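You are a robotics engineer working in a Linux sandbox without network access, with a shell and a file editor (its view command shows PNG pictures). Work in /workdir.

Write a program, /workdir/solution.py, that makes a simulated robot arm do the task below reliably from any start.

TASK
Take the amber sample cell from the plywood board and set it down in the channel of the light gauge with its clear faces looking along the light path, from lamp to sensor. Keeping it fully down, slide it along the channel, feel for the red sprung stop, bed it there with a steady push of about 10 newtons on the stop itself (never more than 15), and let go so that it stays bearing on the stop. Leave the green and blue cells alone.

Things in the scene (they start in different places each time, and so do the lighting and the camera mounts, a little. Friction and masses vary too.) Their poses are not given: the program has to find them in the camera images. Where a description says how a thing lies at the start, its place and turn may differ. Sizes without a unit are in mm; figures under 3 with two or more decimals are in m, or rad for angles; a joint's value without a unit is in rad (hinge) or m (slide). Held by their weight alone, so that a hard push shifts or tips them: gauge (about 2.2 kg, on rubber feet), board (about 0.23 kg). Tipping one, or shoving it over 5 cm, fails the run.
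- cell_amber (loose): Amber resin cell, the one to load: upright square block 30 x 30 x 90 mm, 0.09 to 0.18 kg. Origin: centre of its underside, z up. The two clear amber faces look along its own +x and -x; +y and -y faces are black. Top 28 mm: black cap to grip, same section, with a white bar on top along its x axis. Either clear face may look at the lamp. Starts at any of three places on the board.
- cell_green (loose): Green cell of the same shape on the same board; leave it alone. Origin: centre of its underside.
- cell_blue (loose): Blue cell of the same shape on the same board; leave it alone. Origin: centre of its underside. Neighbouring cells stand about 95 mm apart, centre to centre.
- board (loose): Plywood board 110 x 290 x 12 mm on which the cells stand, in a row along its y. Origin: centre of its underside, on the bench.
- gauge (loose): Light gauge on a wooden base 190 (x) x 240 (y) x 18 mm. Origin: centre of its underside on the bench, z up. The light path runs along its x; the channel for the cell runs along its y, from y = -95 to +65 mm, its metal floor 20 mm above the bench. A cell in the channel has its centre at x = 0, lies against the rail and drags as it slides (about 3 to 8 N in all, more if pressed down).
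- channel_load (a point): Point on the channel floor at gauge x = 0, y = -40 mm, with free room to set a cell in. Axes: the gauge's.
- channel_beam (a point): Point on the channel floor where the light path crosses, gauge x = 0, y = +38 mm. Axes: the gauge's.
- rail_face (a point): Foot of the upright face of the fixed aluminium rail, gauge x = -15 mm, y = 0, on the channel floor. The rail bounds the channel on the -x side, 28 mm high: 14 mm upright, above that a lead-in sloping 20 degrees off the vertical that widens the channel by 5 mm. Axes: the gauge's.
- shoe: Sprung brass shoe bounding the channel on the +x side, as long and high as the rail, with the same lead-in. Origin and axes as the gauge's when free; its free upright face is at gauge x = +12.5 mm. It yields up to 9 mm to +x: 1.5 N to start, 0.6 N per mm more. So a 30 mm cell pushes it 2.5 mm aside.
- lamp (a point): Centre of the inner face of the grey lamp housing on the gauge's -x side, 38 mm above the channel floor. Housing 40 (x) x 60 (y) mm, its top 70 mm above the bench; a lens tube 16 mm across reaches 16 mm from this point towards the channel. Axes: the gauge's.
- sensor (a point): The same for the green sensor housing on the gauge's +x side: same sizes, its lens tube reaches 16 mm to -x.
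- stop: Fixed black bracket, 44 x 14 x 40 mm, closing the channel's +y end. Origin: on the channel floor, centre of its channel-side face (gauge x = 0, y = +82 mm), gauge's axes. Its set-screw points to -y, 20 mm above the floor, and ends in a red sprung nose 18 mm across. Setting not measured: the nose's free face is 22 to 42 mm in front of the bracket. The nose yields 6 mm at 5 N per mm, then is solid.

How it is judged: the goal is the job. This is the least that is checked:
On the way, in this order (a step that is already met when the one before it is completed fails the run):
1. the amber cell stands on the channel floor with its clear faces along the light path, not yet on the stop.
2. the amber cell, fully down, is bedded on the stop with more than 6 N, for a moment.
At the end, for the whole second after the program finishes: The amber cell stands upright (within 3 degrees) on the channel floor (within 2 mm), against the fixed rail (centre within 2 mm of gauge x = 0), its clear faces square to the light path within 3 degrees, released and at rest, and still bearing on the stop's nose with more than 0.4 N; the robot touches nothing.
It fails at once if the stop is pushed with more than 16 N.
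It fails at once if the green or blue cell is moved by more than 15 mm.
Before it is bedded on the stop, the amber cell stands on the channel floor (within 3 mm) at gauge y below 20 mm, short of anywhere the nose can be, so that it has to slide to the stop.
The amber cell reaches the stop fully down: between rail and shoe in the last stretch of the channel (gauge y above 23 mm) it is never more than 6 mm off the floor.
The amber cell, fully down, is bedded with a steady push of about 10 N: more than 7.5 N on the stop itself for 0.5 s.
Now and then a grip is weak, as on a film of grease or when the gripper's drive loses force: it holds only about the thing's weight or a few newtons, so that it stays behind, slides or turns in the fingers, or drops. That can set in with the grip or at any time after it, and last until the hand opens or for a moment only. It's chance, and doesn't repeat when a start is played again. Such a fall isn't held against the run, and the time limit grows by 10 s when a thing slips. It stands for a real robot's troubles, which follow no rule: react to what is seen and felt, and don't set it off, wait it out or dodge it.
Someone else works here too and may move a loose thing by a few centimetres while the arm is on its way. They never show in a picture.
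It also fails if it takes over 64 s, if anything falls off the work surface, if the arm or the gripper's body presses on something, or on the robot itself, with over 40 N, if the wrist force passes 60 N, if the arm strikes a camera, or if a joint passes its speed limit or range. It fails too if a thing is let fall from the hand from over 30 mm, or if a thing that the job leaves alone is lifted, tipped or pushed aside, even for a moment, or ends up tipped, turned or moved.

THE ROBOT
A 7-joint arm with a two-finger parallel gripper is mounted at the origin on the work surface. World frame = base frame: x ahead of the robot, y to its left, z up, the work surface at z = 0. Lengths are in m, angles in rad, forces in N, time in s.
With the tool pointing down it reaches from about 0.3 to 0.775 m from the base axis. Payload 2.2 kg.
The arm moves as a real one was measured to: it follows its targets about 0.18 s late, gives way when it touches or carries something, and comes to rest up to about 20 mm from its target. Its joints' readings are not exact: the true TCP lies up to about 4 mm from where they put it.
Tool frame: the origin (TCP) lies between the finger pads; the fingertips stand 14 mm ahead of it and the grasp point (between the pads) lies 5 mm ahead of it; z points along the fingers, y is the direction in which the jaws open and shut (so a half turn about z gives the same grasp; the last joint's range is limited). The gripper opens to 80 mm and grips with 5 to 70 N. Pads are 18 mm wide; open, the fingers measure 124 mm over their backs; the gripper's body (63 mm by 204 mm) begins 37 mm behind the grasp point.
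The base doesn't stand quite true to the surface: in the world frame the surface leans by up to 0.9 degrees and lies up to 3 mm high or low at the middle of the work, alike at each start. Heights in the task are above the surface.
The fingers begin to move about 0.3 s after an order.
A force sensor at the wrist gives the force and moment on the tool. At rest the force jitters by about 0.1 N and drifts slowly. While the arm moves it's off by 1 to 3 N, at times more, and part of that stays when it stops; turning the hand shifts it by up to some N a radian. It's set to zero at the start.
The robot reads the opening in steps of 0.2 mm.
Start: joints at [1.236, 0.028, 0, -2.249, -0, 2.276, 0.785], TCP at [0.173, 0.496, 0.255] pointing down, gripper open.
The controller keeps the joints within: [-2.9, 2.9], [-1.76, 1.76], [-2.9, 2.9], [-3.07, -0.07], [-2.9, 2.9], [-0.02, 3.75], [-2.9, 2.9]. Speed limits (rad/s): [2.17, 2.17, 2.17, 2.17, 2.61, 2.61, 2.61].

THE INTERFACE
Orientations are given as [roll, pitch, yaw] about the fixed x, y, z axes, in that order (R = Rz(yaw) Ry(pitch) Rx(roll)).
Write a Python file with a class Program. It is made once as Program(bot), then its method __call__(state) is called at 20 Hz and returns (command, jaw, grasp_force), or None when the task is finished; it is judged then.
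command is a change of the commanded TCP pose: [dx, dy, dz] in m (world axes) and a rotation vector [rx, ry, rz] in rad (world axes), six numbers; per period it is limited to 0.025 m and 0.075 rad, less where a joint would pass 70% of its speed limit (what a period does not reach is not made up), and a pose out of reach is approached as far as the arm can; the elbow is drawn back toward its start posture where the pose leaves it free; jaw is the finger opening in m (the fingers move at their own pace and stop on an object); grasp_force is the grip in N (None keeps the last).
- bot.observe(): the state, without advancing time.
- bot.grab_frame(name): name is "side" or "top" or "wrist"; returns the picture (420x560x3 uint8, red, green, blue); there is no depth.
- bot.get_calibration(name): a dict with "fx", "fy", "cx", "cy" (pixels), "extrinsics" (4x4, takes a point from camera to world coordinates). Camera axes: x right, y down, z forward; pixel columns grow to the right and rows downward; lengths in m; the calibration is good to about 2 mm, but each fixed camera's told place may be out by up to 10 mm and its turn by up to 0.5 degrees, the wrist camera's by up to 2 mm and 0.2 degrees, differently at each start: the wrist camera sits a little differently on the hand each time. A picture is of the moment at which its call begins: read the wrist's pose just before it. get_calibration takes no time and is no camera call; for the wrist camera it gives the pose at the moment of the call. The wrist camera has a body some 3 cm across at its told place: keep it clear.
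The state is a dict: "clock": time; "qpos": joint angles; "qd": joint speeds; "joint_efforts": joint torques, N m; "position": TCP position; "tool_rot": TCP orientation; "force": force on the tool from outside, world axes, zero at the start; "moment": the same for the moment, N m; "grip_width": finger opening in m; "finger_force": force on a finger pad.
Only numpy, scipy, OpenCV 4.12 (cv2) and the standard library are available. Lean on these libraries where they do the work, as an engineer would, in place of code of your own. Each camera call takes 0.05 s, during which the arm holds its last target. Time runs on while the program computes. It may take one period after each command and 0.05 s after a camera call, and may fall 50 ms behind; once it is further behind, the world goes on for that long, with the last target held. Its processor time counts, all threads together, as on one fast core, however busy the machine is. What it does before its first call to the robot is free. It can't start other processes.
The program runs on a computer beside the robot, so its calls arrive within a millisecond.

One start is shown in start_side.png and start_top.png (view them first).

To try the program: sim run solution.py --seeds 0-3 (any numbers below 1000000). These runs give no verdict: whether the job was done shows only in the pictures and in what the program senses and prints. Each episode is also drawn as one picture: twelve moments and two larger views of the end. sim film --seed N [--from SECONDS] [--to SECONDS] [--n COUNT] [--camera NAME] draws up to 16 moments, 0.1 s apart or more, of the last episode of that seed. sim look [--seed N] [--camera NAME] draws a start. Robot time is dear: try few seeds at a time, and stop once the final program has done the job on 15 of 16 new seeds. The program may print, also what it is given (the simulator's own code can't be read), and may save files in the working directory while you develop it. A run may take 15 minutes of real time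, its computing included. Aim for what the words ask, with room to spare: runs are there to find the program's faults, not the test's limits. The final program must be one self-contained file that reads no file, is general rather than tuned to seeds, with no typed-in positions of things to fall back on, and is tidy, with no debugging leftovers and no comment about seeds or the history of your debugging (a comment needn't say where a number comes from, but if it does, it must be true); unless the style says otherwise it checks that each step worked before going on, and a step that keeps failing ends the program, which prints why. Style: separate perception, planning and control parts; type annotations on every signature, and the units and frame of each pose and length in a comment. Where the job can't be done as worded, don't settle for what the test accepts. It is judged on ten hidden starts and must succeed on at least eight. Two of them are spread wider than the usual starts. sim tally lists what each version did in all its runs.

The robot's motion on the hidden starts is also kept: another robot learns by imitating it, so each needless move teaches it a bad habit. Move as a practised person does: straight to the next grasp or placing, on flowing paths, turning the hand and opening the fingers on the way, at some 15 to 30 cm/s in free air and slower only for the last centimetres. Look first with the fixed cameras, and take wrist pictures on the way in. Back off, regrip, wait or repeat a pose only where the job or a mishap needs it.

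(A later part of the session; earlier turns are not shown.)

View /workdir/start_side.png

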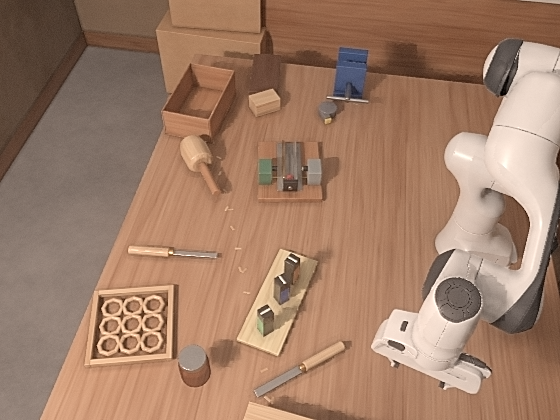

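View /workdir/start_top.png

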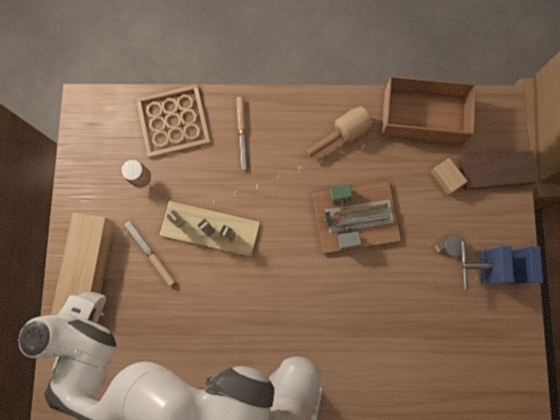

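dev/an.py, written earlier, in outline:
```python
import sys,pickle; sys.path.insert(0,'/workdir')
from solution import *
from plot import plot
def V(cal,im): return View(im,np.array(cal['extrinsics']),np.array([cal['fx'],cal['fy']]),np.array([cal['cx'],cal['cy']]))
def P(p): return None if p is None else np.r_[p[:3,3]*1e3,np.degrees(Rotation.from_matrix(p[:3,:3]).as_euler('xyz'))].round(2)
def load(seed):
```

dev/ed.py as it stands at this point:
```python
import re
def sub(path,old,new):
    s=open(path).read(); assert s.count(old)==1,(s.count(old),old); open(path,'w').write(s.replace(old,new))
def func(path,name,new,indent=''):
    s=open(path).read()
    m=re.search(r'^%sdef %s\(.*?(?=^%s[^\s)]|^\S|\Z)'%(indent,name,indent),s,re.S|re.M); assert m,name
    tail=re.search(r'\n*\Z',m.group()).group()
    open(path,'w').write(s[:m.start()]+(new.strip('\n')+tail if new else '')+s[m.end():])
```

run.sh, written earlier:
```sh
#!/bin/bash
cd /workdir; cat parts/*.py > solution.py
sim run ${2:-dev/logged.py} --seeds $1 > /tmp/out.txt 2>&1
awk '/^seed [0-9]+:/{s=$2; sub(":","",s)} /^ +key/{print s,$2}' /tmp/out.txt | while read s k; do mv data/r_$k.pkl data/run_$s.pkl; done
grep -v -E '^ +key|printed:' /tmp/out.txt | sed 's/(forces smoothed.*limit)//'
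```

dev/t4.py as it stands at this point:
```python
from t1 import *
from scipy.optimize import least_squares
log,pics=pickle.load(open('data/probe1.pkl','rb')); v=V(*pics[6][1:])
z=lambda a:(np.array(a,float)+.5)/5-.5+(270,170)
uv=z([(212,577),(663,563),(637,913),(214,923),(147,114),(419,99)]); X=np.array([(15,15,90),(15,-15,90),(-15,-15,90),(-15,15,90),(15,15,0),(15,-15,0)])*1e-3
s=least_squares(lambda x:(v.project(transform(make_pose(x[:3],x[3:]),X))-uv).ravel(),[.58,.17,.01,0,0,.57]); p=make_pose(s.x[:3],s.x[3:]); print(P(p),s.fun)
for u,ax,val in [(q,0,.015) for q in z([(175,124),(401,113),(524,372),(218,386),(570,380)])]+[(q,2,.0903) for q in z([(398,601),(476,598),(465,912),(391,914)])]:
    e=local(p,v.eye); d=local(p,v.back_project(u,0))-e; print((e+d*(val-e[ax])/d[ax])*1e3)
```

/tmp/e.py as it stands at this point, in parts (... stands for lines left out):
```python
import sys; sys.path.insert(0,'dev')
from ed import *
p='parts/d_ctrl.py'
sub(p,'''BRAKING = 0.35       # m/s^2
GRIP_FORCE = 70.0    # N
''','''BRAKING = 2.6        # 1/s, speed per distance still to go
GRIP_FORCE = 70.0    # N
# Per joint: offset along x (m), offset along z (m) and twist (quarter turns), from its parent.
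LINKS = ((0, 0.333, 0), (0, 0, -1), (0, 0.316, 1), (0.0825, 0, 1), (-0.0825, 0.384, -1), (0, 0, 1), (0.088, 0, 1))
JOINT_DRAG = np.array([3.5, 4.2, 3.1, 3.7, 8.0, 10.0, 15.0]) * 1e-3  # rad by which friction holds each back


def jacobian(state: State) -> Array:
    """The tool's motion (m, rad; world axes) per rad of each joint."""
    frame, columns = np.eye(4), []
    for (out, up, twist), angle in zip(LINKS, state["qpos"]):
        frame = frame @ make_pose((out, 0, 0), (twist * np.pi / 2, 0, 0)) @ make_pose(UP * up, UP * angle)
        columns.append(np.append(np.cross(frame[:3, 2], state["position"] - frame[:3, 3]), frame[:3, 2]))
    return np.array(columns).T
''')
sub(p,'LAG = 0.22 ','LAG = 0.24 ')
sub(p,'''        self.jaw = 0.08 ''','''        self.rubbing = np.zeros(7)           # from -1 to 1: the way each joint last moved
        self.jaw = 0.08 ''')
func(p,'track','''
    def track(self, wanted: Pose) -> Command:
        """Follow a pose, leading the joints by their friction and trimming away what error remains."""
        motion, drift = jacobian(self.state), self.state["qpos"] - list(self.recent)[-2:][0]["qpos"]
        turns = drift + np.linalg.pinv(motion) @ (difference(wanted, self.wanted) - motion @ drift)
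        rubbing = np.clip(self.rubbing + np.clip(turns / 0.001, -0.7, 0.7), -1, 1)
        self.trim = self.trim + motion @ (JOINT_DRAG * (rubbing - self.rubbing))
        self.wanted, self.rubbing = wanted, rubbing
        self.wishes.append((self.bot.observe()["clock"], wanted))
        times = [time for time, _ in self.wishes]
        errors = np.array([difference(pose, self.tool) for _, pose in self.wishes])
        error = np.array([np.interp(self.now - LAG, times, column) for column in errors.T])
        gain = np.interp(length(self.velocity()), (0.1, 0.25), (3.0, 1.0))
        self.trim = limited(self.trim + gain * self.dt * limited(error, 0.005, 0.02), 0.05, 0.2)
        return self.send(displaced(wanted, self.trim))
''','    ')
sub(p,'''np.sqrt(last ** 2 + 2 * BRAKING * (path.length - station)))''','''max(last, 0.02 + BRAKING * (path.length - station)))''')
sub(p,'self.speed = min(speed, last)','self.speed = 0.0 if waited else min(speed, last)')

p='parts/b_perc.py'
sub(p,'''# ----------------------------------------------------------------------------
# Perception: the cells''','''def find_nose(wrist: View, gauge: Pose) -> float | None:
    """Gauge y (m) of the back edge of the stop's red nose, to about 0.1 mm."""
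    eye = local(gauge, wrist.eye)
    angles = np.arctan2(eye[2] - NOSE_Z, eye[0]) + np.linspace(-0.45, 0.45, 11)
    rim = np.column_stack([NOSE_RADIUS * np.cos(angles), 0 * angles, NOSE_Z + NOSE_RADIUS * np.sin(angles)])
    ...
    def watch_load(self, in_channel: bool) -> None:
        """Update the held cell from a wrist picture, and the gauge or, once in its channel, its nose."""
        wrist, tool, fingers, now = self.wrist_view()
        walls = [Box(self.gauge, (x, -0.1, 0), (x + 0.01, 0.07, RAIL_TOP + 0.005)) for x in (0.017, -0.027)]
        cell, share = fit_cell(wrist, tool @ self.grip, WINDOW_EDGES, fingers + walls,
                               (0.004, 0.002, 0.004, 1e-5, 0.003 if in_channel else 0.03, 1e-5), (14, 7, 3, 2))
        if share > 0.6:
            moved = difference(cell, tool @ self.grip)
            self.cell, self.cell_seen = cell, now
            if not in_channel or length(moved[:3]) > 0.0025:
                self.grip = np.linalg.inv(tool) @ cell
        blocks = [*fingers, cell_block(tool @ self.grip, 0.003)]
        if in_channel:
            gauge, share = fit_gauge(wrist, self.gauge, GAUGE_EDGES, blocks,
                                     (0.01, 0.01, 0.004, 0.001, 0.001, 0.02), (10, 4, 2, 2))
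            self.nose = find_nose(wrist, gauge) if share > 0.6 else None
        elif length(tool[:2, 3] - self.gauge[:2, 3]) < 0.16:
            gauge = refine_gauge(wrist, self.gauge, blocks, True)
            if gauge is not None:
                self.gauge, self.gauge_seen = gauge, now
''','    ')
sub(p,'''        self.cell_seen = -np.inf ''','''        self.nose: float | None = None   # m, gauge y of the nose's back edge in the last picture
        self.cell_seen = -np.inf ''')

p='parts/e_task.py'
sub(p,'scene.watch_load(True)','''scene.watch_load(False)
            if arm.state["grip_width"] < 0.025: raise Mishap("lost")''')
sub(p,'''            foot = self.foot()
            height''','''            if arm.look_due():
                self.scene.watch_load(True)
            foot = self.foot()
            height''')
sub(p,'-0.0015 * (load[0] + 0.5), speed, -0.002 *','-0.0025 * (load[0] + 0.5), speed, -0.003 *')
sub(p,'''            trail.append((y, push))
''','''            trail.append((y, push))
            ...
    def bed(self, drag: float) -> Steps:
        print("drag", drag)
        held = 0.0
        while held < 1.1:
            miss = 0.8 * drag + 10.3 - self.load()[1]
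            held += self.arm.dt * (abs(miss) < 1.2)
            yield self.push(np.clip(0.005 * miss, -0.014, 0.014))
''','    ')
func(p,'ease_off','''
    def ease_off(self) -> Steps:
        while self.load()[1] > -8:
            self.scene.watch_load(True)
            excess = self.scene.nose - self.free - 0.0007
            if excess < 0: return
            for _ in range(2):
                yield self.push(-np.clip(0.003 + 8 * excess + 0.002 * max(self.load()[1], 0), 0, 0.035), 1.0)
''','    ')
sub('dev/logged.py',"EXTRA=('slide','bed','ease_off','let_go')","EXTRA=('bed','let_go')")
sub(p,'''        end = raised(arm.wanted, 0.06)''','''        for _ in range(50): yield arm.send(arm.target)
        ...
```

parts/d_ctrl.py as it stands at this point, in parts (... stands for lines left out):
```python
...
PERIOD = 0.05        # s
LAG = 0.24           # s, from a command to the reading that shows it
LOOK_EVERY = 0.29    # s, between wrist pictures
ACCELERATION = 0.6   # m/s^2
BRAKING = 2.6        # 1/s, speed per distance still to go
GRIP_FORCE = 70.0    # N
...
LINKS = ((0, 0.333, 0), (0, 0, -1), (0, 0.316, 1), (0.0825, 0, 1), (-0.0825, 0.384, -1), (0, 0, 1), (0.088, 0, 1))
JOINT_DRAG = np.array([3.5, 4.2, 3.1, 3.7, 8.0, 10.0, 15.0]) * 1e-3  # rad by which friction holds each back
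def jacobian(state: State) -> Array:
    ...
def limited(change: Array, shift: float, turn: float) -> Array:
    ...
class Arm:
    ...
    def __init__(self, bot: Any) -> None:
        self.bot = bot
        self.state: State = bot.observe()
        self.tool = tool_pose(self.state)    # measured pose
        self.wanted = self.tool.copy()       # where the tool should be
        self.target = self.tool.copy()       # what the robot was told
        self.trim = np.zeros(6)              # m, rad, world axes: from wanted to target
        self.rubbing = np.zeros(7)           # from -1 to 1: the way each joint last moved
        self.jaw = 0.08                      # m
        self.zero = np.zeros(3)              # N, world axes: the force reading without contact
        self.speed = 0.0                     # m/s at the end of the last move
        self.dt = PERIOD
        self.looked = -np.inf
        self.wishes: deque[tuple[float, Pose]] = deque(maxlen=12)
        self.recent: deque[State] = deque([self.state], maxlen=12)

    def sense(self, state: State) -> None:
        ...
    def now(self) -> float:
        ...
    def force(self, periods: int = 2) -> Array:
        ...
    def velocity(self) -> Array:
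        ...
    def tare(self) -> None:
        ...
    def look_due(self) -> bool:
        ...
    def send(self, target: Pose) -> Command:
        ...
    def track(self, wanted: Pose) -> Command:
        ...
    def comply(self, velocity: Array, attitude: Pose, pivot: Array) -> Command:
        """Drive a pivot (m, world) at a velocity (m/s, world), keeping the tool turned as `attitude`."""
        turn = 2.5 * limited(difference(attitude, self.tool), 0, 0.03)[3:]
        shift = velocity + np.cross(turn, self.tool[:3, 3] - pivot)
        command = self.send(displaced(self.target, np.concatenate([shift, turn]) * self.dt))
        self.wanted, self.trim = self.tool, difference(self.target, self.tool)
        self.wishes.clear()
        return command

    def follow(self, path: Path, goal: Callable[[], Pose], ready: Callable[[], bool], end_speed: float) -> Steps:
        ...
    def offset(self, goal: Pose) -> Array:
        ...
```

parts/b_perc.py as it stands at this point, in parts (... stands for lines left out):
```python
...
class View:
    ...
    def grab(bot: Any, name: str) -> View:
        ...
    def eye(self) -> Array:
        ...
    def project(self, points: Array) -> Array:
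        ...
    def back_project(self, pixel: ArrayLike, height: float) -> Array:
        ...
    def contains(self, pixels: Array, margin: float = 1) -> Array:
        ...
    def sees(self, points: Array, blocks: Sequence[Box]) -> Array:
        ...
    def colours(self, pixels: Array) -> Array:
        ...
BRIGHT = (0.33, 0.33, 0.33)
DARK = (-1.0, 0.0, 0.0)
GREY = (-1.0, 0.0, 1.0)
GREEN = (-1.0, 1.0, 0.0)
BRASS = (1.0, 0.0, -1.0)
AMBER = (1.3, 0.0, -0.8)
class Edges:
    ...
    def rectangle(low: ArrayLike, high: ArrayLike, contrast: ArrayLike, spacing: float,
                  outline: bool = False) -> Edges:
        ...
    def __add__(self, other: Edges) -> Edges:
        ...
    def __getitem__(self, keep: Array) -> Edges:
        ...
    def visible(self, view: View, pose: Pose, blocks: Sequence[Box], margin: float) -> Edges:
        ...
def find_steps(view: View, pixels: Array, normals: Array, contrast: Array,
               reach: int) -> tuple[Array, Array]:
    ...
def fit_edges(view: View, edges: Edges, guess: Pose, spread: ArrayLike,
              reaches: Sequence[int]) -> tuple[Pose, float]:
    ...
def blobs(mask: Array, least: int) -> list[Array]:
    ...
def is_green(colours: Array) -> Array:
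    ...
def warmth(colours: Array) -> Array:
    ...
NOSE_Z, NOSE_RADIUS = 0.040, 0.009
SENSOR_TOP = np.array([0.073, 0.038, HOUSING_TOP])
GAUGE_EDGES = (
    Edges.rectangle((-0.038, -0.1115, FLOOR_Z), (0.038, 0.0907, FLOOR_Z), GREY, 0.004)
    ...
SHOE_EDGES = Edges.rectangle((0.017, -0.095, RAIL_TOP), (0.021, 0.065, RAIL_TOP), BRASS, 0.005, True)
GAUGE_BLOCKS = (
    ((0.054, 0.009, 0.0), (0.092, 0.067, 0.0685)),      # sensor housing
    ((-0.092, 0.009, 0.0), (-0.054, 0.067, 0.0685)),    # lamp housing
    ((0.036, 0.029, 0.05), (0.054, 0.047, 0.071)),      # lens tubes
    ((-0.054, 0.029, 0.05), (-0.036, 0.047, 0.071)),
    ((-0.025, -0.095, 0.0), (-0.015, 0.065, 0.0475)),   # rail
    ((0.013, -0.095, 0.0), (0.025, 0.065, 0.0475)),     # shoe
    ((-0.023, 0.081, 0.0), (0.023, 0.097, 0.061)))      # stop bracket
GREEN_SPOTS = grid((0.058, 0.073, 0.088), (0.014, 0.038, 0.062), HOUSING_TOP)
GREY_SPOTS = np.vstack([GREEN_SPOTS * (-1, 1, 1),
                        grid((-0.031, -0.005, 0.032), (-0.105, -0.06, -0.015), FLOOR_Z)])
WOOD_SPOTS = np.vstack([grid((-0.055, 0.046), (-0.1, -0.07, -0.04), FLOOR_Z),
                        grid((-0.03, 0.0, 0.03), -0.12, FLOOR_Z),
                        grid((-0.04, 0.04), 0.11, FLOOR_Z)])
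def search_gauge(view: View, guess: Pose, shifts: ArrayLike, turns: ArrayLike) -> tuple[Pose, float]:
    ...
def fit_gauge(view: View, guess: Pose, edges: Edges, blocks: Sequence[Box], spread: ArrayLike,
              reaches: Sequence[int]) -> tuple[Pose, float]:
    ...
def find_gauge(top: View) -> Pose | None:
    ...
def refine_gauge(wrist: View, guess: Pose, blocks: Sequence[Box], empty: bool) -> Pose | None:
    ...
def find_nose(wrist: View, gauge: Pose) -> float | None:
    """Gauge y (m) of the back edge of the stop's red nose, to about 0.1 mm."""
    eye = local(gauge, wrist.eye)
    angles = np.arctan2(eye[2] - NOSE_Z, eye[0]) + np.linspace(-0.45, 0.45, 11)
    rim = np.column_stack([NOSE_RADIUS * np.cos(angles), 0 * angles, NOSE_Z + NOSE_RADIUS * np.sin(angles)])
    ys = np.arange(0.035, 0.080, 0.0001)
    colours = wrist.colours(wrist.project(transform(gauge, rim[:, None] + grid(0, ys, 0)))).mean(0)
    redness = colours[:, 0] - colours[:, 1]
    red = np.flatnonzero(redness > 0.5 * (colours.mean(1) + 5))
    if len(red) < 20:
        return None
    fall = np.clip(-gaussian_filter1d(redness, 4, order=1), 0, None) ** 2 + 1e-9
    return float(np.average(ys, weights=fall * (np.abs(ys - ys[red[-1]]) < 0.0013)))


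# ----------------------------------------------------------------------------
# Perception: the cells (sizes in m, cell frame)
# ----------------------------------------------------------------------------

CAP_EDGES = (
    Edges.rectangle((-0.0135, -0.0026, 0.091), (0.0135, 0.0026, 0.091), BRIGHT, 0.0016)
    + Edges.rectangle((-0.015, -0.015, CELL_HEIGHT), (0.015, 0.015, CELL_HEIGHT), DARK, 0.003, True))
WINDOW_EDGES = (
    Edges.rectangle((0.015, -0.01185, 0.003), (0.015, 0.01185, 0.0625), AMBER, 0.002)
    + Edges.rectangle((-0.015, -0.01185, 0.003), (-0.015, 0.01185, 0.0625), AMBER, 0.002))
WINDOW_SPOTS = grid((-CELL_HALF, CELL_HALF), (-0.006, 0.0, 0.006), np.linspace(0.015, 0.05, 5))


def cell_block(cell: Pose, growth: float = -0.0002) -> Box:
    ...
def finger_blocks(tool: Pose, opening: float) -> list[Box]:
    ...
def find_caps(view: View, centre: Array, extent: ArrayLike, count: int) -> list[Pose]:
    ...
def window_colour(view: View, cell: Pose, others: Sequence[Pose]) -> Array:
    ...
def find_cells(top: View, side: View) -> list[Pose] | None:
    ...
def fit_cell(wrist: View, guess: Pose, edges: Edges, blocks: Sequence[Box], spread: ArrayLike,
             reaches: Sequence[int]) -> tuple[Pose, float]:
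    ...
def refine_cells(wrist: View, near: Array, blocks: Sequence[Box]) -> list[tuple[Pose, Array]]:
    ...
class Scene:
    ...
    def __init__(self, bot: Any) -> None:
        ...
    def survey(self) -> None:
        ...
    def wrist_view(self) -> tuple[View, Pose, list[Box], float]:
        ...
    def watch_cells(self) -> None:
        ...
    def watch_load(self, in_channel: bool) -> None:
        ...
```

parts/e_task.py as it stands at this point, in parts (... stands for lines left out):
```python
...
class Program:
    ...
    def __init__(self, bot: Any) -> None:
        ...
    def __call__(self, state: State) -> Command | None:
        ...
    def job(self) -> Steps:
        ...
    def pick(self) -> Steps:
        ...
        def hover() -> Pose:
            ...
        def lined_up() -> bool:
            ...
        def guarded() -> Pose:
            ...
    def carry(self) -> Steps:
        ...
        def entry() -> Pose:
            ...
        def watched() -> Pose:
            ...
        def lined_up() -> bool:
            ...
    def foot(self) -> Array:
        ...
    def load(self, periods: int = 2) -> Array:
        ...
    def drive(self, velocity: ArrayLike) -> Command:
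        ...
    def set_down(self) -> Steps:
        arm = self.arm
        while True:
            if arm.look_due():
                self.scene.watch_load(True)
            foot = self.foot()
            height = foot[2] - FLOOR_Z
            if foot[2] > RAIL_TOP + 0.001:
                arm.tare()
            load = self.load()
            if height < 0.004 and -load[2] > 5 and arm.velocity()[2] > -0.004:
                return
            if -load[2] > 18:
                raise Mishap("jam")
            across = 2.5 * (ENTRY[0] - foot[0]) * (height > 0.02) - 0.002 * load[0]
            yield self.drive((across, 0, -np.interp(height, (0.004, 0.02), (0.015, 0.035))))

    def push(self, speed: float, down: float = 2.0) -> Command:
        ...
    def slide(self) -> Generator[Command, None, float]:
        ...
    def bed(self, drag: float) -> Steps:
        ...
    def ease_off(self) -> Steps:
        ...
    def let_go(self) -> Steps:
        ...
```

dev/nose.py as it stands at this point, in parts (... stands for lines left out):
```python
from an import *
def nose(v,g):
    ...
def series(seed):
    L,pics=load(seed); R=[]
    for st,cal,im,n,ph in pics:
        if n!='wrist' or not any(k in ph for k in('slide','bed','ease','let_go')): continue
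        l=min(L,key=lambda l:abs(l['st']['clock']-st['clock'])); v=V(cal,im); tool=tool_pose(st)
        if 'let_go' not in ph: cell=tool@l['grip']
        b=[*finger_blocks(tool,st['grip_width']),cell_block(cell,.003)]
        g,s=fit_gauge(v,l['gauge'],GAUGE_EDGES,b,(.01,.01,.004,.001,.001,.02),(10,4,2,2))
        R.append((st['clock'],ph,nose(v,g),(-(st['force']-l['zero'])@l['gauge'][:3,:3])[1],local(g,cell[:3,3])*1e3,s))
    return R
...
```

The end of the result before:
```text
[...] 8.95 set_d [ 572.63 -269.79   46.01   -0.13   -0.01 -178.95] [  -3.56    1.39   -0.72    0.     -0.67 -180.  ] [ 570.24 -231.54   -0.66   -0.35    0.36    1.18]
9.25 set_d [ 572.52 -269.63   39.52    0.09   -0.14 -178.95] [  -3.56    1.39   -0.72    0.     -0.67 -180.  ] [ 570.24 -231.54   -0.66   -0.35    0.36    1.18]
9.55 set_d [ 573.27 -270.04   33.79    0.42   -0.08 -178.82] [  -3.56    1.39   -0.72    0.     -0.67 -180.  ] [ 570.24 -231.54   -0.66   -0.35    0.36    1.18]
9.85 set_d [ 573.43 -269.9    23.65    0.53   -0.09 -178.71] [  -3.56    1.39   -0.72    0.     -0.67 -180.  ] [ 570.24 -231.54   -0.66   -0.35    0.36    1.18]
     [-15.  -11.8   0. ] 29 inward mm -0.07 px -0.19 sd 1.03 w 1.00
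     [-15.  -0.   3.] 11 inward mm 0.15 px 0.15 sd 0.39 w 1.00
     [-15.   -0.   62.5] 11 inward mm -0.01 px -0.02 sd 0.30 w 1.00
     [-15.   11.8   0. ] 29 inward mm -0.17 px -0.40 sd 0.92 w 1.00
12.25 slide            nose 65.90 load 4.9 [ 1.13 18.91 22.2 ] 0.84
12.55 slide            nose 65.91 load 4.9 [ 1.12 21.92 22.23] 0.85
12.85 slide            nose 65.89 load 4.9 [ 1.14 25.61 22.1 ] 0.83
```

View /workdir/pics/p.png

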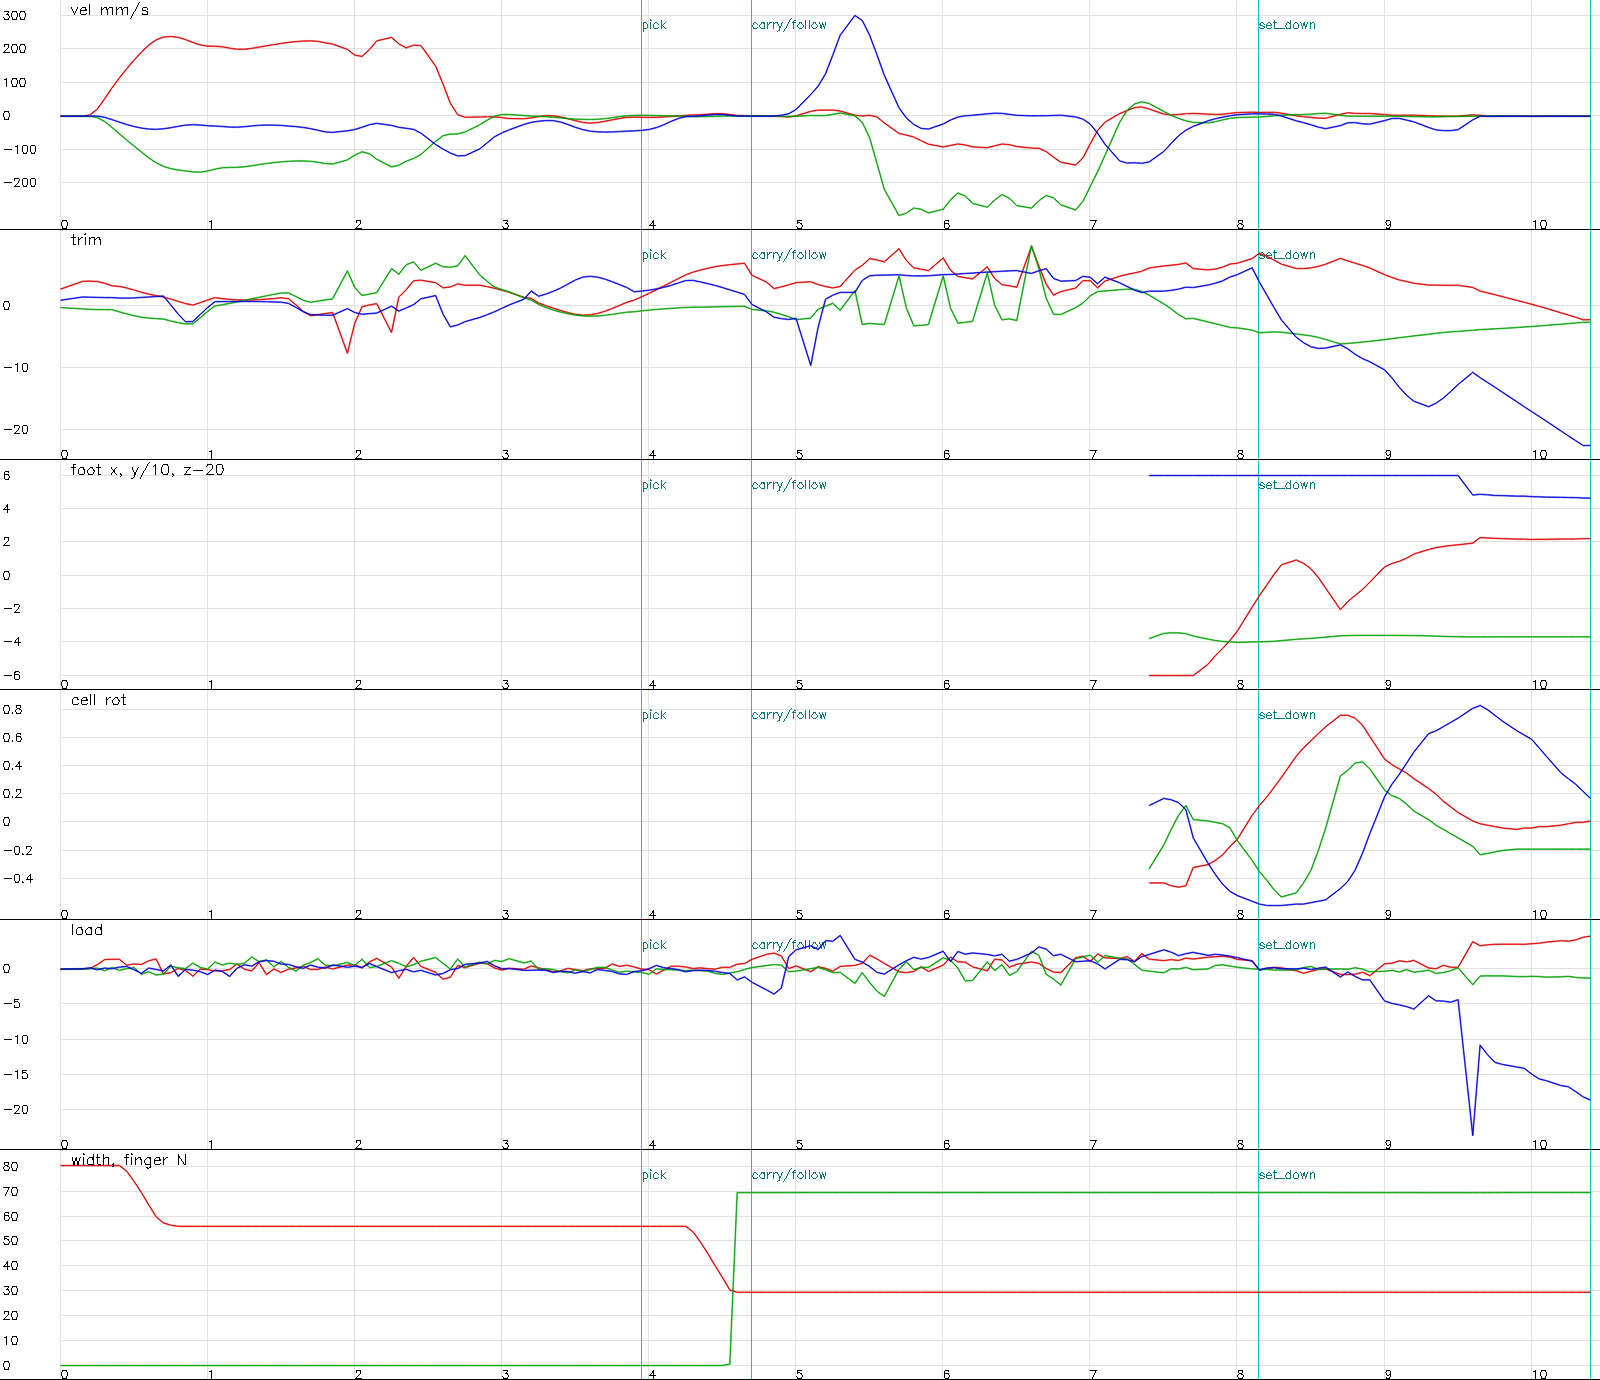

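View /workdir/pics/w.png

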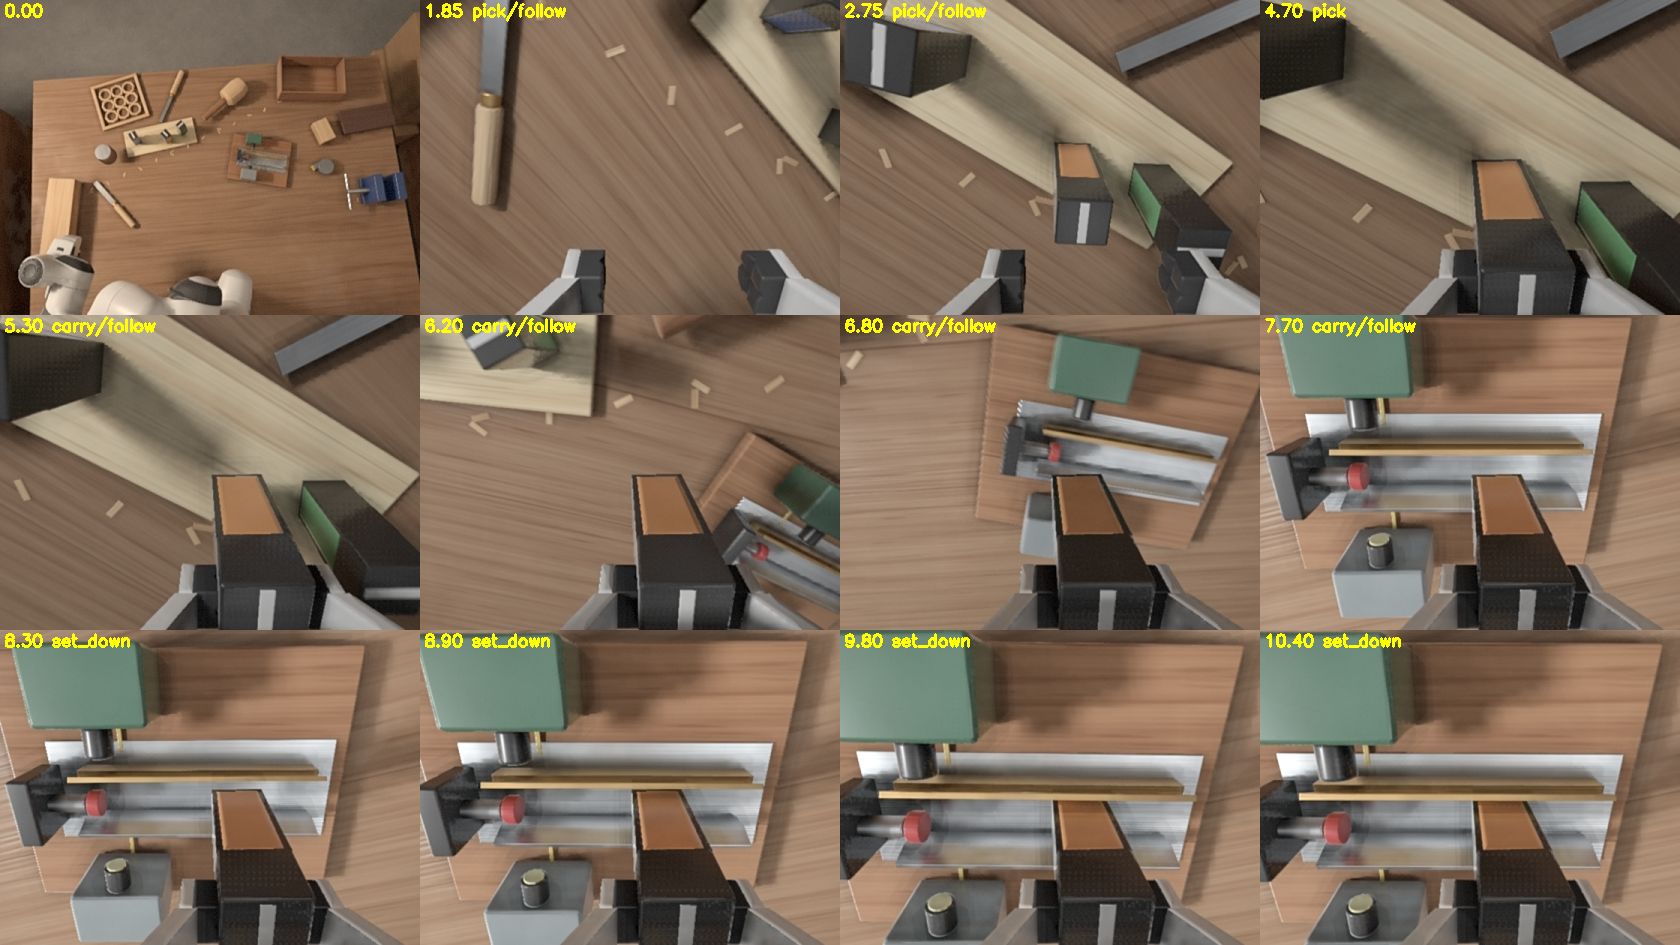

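```bash
cd /workdir; cat > dev/t8.py <<'E'
from an import *
runs=[[(l['st'],l['target'],'carry' in l['phase']) for l in load(k)[0] if l['phase'].startswith(('pick','carry'))] for k in sys.argv[1:]]
A,B,T=[],[],[]
for n,r in enumerate(runs):
    t=np.array([s['clock'] for s,_,_ in r]); q=np.array([s['qpos'] for s,_,_ in r]); qd=np.gradient(q,t,axis=0); qdd=np.gradient(qd,t,axis=0); ts=np.r_[t[1:]-.05,t[-1]]
    for i,(s,_,c) in enumerate(r):
        if i<6: continue
        J=jacobian(s); E=np.array([difference(T_,tool_pose(s)) for _,T_,_ in r[i-6:i+1]]); e=np.array([np.interp(t[i]-.2,ts[i-6:i+1],k) for k in E.T])
        if length(J[:3]@qd[i])<.01: continue
        A.append(np.hstack([J*np.tanh(qd[i]/.004),J*qd[i],J*qdd[i],J,np.eye(6)[:,:3]*(J[:3]@qdd[i]),np.eye(6)[:,:3]*c])); B.append(e); T.append(t[i]+n*8)
A,B=np.array(A),np.array(B); w=np.array([1,1,1,.3,.3,.3])
x=np.linalg.lstsq((A*w[:,None]).reshape(-1,34),(B*w).ravel(),rcond=1e-5)[0]; print(x[:28].reshape(4,7)*1e3,x[28:]*1e3); print(B.std(0)*1e3,(B-A@x).std(0)*1e3)
plot('pics/p.png',np.array(T),[('needed',B[:,:3]*1e3),('friction',(A[:,:3,:7]@x[:7])*1e3),('visc',(A[:,:3,7:14]@x[7:14])*1e3),('resid',(B-A@x)[:,:3]*1e3),('rot needed',np.degrees(B[:,3:]))])
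E
python3 dev/t8.py 0 1 2 3
```

View /workdir/pics/p.png

```text
[[  0.14   5.53   0.97   6.14  12.11   9.67  17.04]
 [ 25.48  81.37  24.59  88.7   17.24 113.51  40.98]
 [  0.53  -0.39  -2.31  -1.3   -3.5   -1.65  -3.66]
 [ -4.23  -2.61   2.98   8.32   9.49 -14.49  -3.59]] [-0.68  1.5   4.83 -0.4  -2.14  1.61]
[ 7.7   5.88  6.56  7.17 10.88 28.87] [3.27 3.11 3.02 6.62 6.61 9.38]
```

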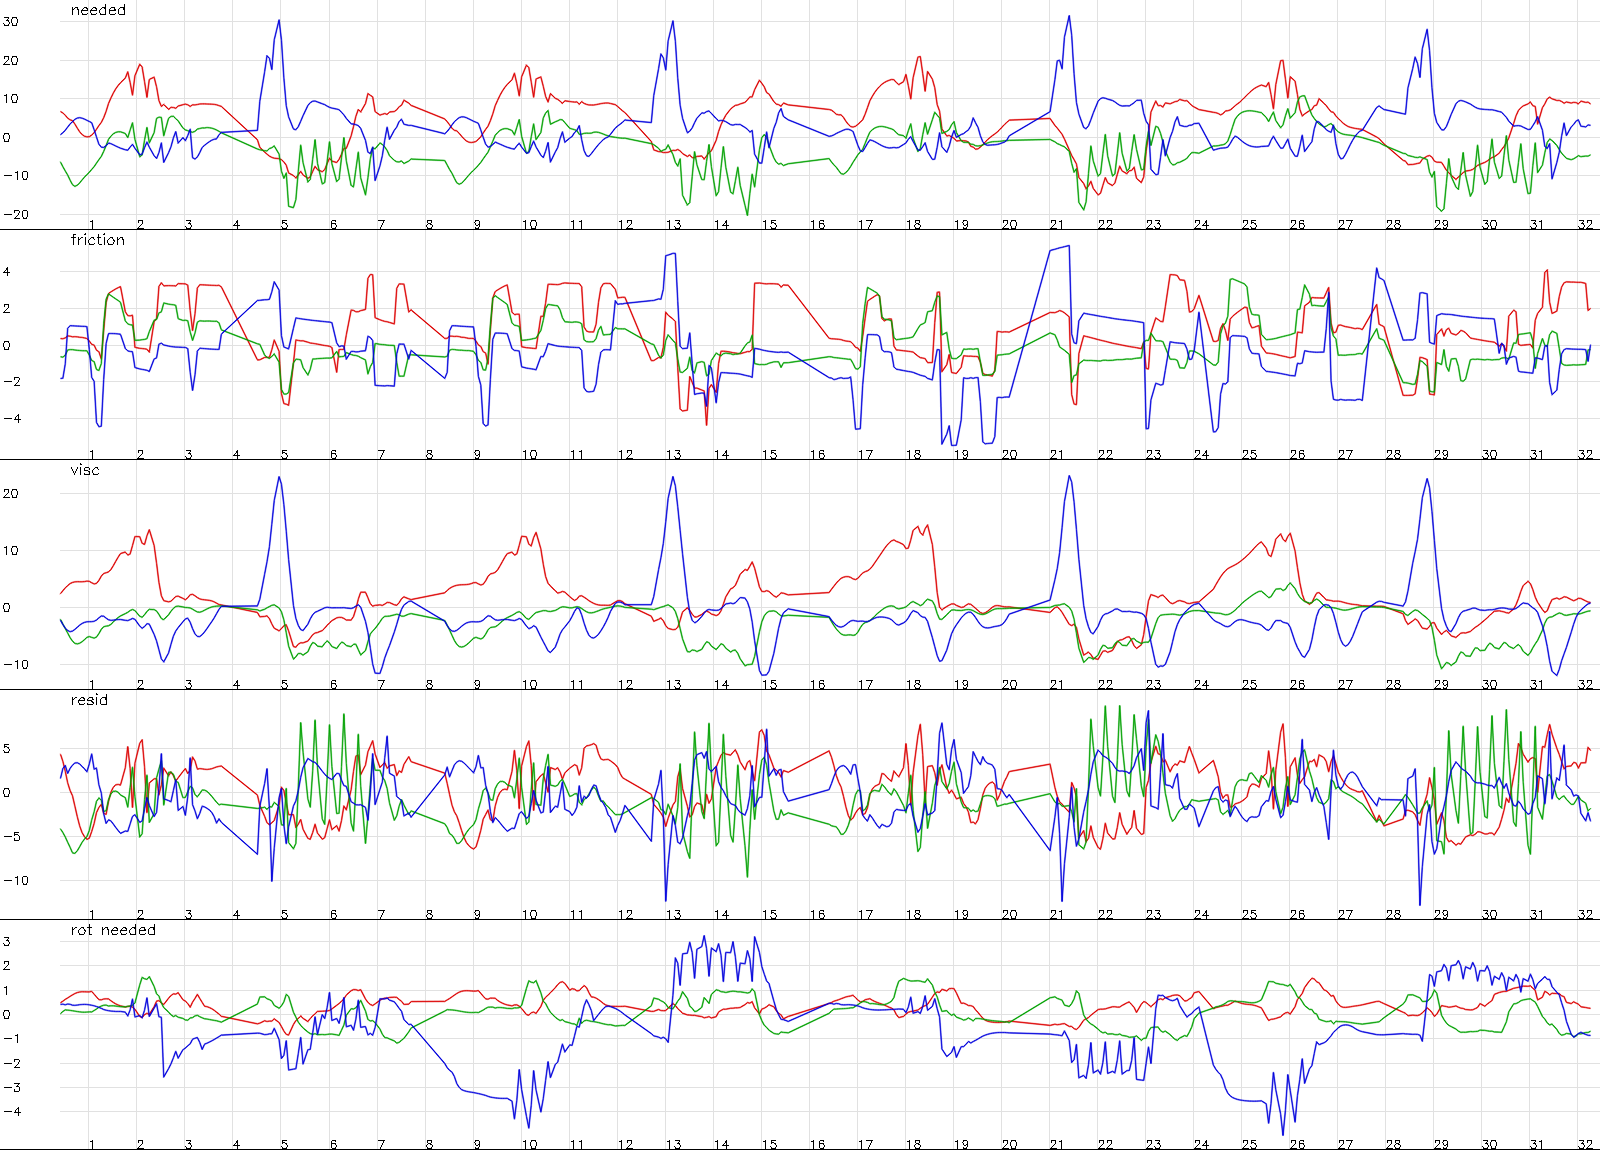

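```bash
cd /workdir; cat > dev/t9.py <<'E'
from an import *
from scipy.optimize import least_squares
runs=[[(l['st'],l['target'],'carry' in l['phase']) for l in load(k)[0] if l['phase'].startswith(('pick','carry'))] for k in sys.argv[1:]]
log,_=pickle.load(open('data/probe1.pkl','rb')); R0=tool_pose(log[0][0])
def tg(c): T=make_pose(rotvec=UP*(c[3]-heading(R0)))@R0; T[:3,3]=c[:3]; return T
runs.append([(s,tg(c),False) for s,c in log])
D=[]
for n,r in enumerate(runs):
    t=np.array([s['clock'] for s,_,_ in r]); q=np.array([s['qpos'] for s,_,_ in r]); qd=np.gradient(q,t,axis=0); ts=np.r_[(t[1:]+np.r_[t[2:],t[-1]+.05])/2-.075,t[-1]]
    acc=gaussian_filter1d(np.gradient(np.gradient([s['position'] for s,_,_ in r],t,axis=0),t,axis=0),1,axis=0)
    for i,(s,_,c) in enumerate(r):
        if i<6: continue
        J=jacobian(s); E=np.array([difference(T_,tool_pose(s)) for _,T_,_ in r[i-6:i+1]]); e=np.array([np.interp(t[i]-.2,ts[i-6:i+1],k) for k in E.T])
        if length(J[:3]@qd[i])>.004: D.append((J,qd[i],acc[i],e,c,t[i]+8*n))
J,qd,acc,E,C,T=map(np.array,zip(*D)); w=np.array([1,1,1,.3,.3,.3]); Jt=J.transpose(0,2,1)
def pred(x):
    K=Jt@(np.repeat(x[:2],3)[:,None]*J)+np.diag([40,30,50,25,35,25,10])
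    tau=x[2:9]*np.tanh(qd/.003)+np.einsum('nji,nj->ni',J[:,:3],x[16]*acc+np.outer(C,UP)*1.3)
    return np.einsum('nij,nj->ni',J,np.linalg.solve(K,tau[...,None])[...,0]+x[9:16]*qd)+x[17:23]
x0=np.r_[400,15,[.5]*7,[.05]*7,1,np.zeros(6)]
s=least_squares(lambda x:((pred(x)-E)*w).ravel()*1e3,x0,x_scale='jac',loss='soft_l1'); np.set_printoptions(precision=3); print(s.x, E.std(0)*1e3,(pred(s.x)-E).std(0)*1e3)
slow=np.linalg.norm(np.einsum('nij,nj->ni',J[:,:3],qd),axis=1)<.12; print(E[slow].std(0)*1e3,(pred(s.x)-E)[slow].std(0)*1e3)
E
python3 dev/t9.py 0 1 2 3
```

```text
[413.799  11.01    0.911   1.2     0.992   1.185   0.829   0.331   0.341   0.006   0.053   0.016   0.06    0.032   0.082   0.04    2.474   0.     -0.001   0.004   0.001   0.002  -0.005] [ 6.726  4.87   5.447 10.033  9.587 22.251] [1.831 2.263 2.085 6.444 5.199 8.446]
[ 4.4    3.162  3.699 11.427  7.444 10.356] [1.581 1.378 2.068 7.836 4.949 6.527]
```

```bash
cd /workdir; cat > /tmp/e.py <<'E'
import sys; sys.path.insert(0,'dev')
from ed import *
p='parts/d_ctrl.py'
sub(p,'''JOINT_DRAG = np.array([3.5, 4.2, 3.1, 3.7, 8.0, 10.0, 15.0]) * 1e-3  # rad by which friction holds each back
''','''# The arm as springs against joint friction, fitted to its recorded motion.
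TOOL_SPRINGS = np.diag([410.0] * 3 + [11.0] * 3)                      # N/m, N m/rad
JOINT_SPRINGS = np.diag([40.0, 30, 50, 25, 35, 25, 10])               # N m/rad
JOINT_FRICTION = np.array([0.9, 1.15, 0.95, 1.15, 0.75, 0.33, 0.33])  # N m
JOINT_LAG = np.array([0.01, 0.055, 0.015, 0.06, 0.03, 0.08, 0.04])    # s, on top of LAG
''')
sub(p,'LAG = 0.24 ','LAG = 0.20 ')
func(p,'track','''
    def track(self, wanted: Pose) -> Command:
        """Follow a pose, leading the joints by their friction and lag, and trimming away the rest."""
        motion, drift = jacobian(self.state), self.state["qpos"] - list(self.recent)[-2:][0]["qpos"]
        turns = drift + np.linalg.pinv(motion) @ (difference(wanted, self.wanted) - motion @ drift)
        speeds = turns / self.dt
        stiffness = motion.T @ TOOL_SPRINGS @ motion + JOINT_SPRINGS
        lead = motion @ (np.linalg.solve(stiffness, JOINT_FRICTION * np.tanh(speeds / 0.008)) + JOINT_LAG * speeds)
        self.wanted, self.lead = wanted, self.lead + 0.6 * (lead - self.lead)
        self.wishes.append((self.bot.observe()["clock"], wanted))
        times = [time for time, _ in self.wishes]
        errors = np.array([difference(pose, self.tool) for _, pose in self.wishes])
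        error = np.array([np.interp(self.now - LAG, times, column) for column in errors.T])
        gain = np.interp(length(self.velocity()), (0.08, 0.2), (2.5, 0.6))
        self.trim = limited(self.trim + gain * self.dt * limited(error, 0.005, 0.02), 0.05, 0.2)
        return self.send(displaced(wanted, self.trim + self.lead))
''','    ')
sub(p,'''        self.trim = np.zeros(6)              # m, rad, world axes: from wanted to target
        self.rubbing = np.zeros(7)           # from -1 to 1: the way each joint last moved
''','''        self.trim = np.zeros(6)              # m, rad, world axes: added to the target against sag
        self.lead = np.zeros(6)              # the same, against friction and lag
''')
sub(p,'''        self.wanted, self.trim = self.tool, difference(self.target, self.tool)
''','''        self.wanted, self.lead, self.speed = self.tool, difference(self.target, self.tool) - self.trim, 0.0
''')
p='parts/b_perc.py'
s=open(p).read().replace('0.01185, 0.003)','0.0117, 0.0034)').replace('0.01185, 0.0625)','0.0117, 0.0622)'); open(p,'w').write(s)
p='parts/e_task.py'
sub(p,'if height < 0.004 and -load[2] > 5 and','if height < 0.007 and -load[2] > 7 and')
sub(p,'(0.004, 0.02), (0.015, 0.035)','(0.011, 0.017), (0.012, 0.04)')
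sub(p,'across = 2.5 *','across = 1.5 *')
sub(p,'''            if arm.look_due():
                scene.watch_load(False)''','''            lifting = arm.tool[2, 3] < start[2, 3] + 0.05
            if (lifting or length(arm.tool[:2, 3] - scene.gauge[:2, 3]) < 0.16) and arm.look_due():
                scene.watch_load(False)''')
func(p,'ease_off','''
    def ease_off(self) -> Steps:
        while self.load()[1] > 0.0:
            yield self.push(-np.clip(0.004 * self.load()[1], 0.005, 0.04), 1.3)
''','    ')
sub(p,'range(50)','range(30)')
sub(p,'0.8 * drag + 10.3','0.7 * drag + 10.0')
sub('dev/nose.py',"R.append((st['clock'],ph,nose(v,g),","R.append((st['clock'],ph,(find_nose(v,g) or np.nan)*1e3,")
E
python3 /tmp/e.py; python3 dev/nose.py 0 1 3;  dev/run.sh 0-5 | grep -v drawn; python3 dev/nose.py 0 1 2 3 4 5; python3 dev/an.py 2
```

View /workdir/pics/p.png

```text
0 | free 51.78 | slide 0.1 -0.0 0.0 -0.3 0.2 2.3 3.7 | bed 6.8 9.7 9.7 10.5 10.5 11.0 | ease 10.1 10.2 10.8 10.2 9.4 9.4 10.6 10.0 7.4 6.7 7.1 7.0 6.4 6.4 6.4 6.1 6.0 5.8 5.2 4.7 4.1 4.0 3.1 | let_go 1.5 0.7 0.8 0.9 1.0 0.3 0.3 0.6 0.1
1 | free 61.31 | slide 0.1 -0.1 -0.1 0.1 -0.4 -0.6 -0.7 1.1 2.1 4.2 | bed 7.2 8.7 9.6 10.0 10.1 | ease 10.5 9.7 9.7 9.1 8.4 7.9 8.7 7.2 6.6 6.5 6.4 5.9 5.8 5.8 5.1 4.5 3.9 2.5 | let_go 0.5 1.1 1.2 1.2 1.2 1.2 1.2 0.6 -0.6
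3 | free 65.87 | slide 0.0 0.0 -0.1 -0.0 -0.2 -0.6 0.1 -0.0 0.2 2.9 5.0 | bed 11.2 10.7 12.9 13.5 12.9 12.9 | ease 13.0 12.5 11.3 11.3 13.4 10.4 9.7 8.3 7.8 5.9 5.9 5.8 6.2 6.2 5.6 5.9 5.8 6.0 6.3 5.6 3.4 | let_go 0.5 0.1 0.1 0.2 0.2 0.1 -0.1 0.5 -1.6
seed 0: ran (22.8 s)
  peaks : {'wrist_N': 13.92, 'joint_speed': 0.28}
    drag 5.662031770990377
seed 1: ran (22.2 s)
  peaks : {'wrist_N': 14.31, 'joint_speed': 0.42}
    drag 6.339705588573827
seed 2: ran (23.25 s)
  peaks : {'wrist_N': 14.27, 'joint_speed': 0.33}; upsets: ['gauge was moved 19 mm at 6.6 s']
    drag 5.9296076430753
seed 3: ran (23.9 s)
  peaks : {'wrist_N': 13.41, 'joint_speed': 0.31}; upsets: ['gauge was moved 25 mm at 6.0 s']
    drag 4.856631383495526
seed 4: ran (11.15 s)
  peaks : {'wrist_N': 18.15, 'joint_speed': 0.39}
    Stopped: jam
seed 5: ran (22.5 s)
  peaks : {'wrist_N': 12.94, 'joint_speed': 0.29}
    drag 4.244138358595594
6 run
0 | free 51.50 | slide 0.1 -0.1 -0.8 0.4 -0.4 2.8 5.1 | bed 8.7 9.0 9.9 10.3 | ease  | let_go 5.2 4.2 3.9 3.7 4.5 4.2 2.6
1 | free 61.34 | slide 0.2 0.1 -0.2 -0.1 -0.3 -0.3 -0.1 -0.4 2.6 3.9 | bed 6.7 9.8 9.5 9.8 | ease  | let_go 7.4 1.0 0.8 0.9 0.9 0.8 -0.8
2 | free 55.51 | slide -0.0 -0.3 0.0 0.2 0.2 0.2 0.9 3.6 7.7 | bed 7.8 10.0 11.0 11.4 | ease  | let_go 7.7 3.9 3.1 2.9 3.2 3.5 6.0
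3 | free 65.87 | slide 1.3 -0.1 0.0 -0.0 -0.3 -0.2 -0.3 -0.3 0.6 1.9 3.9 | bed 6.5 10.3 9.6 10.1 10.3 | ease  | let_go 8.6 2.9 2.8 2.8 2.6 2.7 2.3
4 | free nan | slide  | bed  | ease  | let_go 
5 | free 66.51 | slide 2.2 -0.1 -0.4 0.1 0.4 -0.0 -0.5 -0.1 -0.4 1.4 4.2 6.5 | bed 13.7 14.1 14.7 14.9 | ease  | let_go 5.4 4.7 4.5 3.0 3.5 3.0 3.2
/workdir/dev/nose.py:26: RuntimeWarning: All-NaN slice encountered
  R=series(seed); free=np.nanmedian([r[2] for r in R if 'slide' in r[1] and 8<r[4][1]<25] or [np.nan])
```

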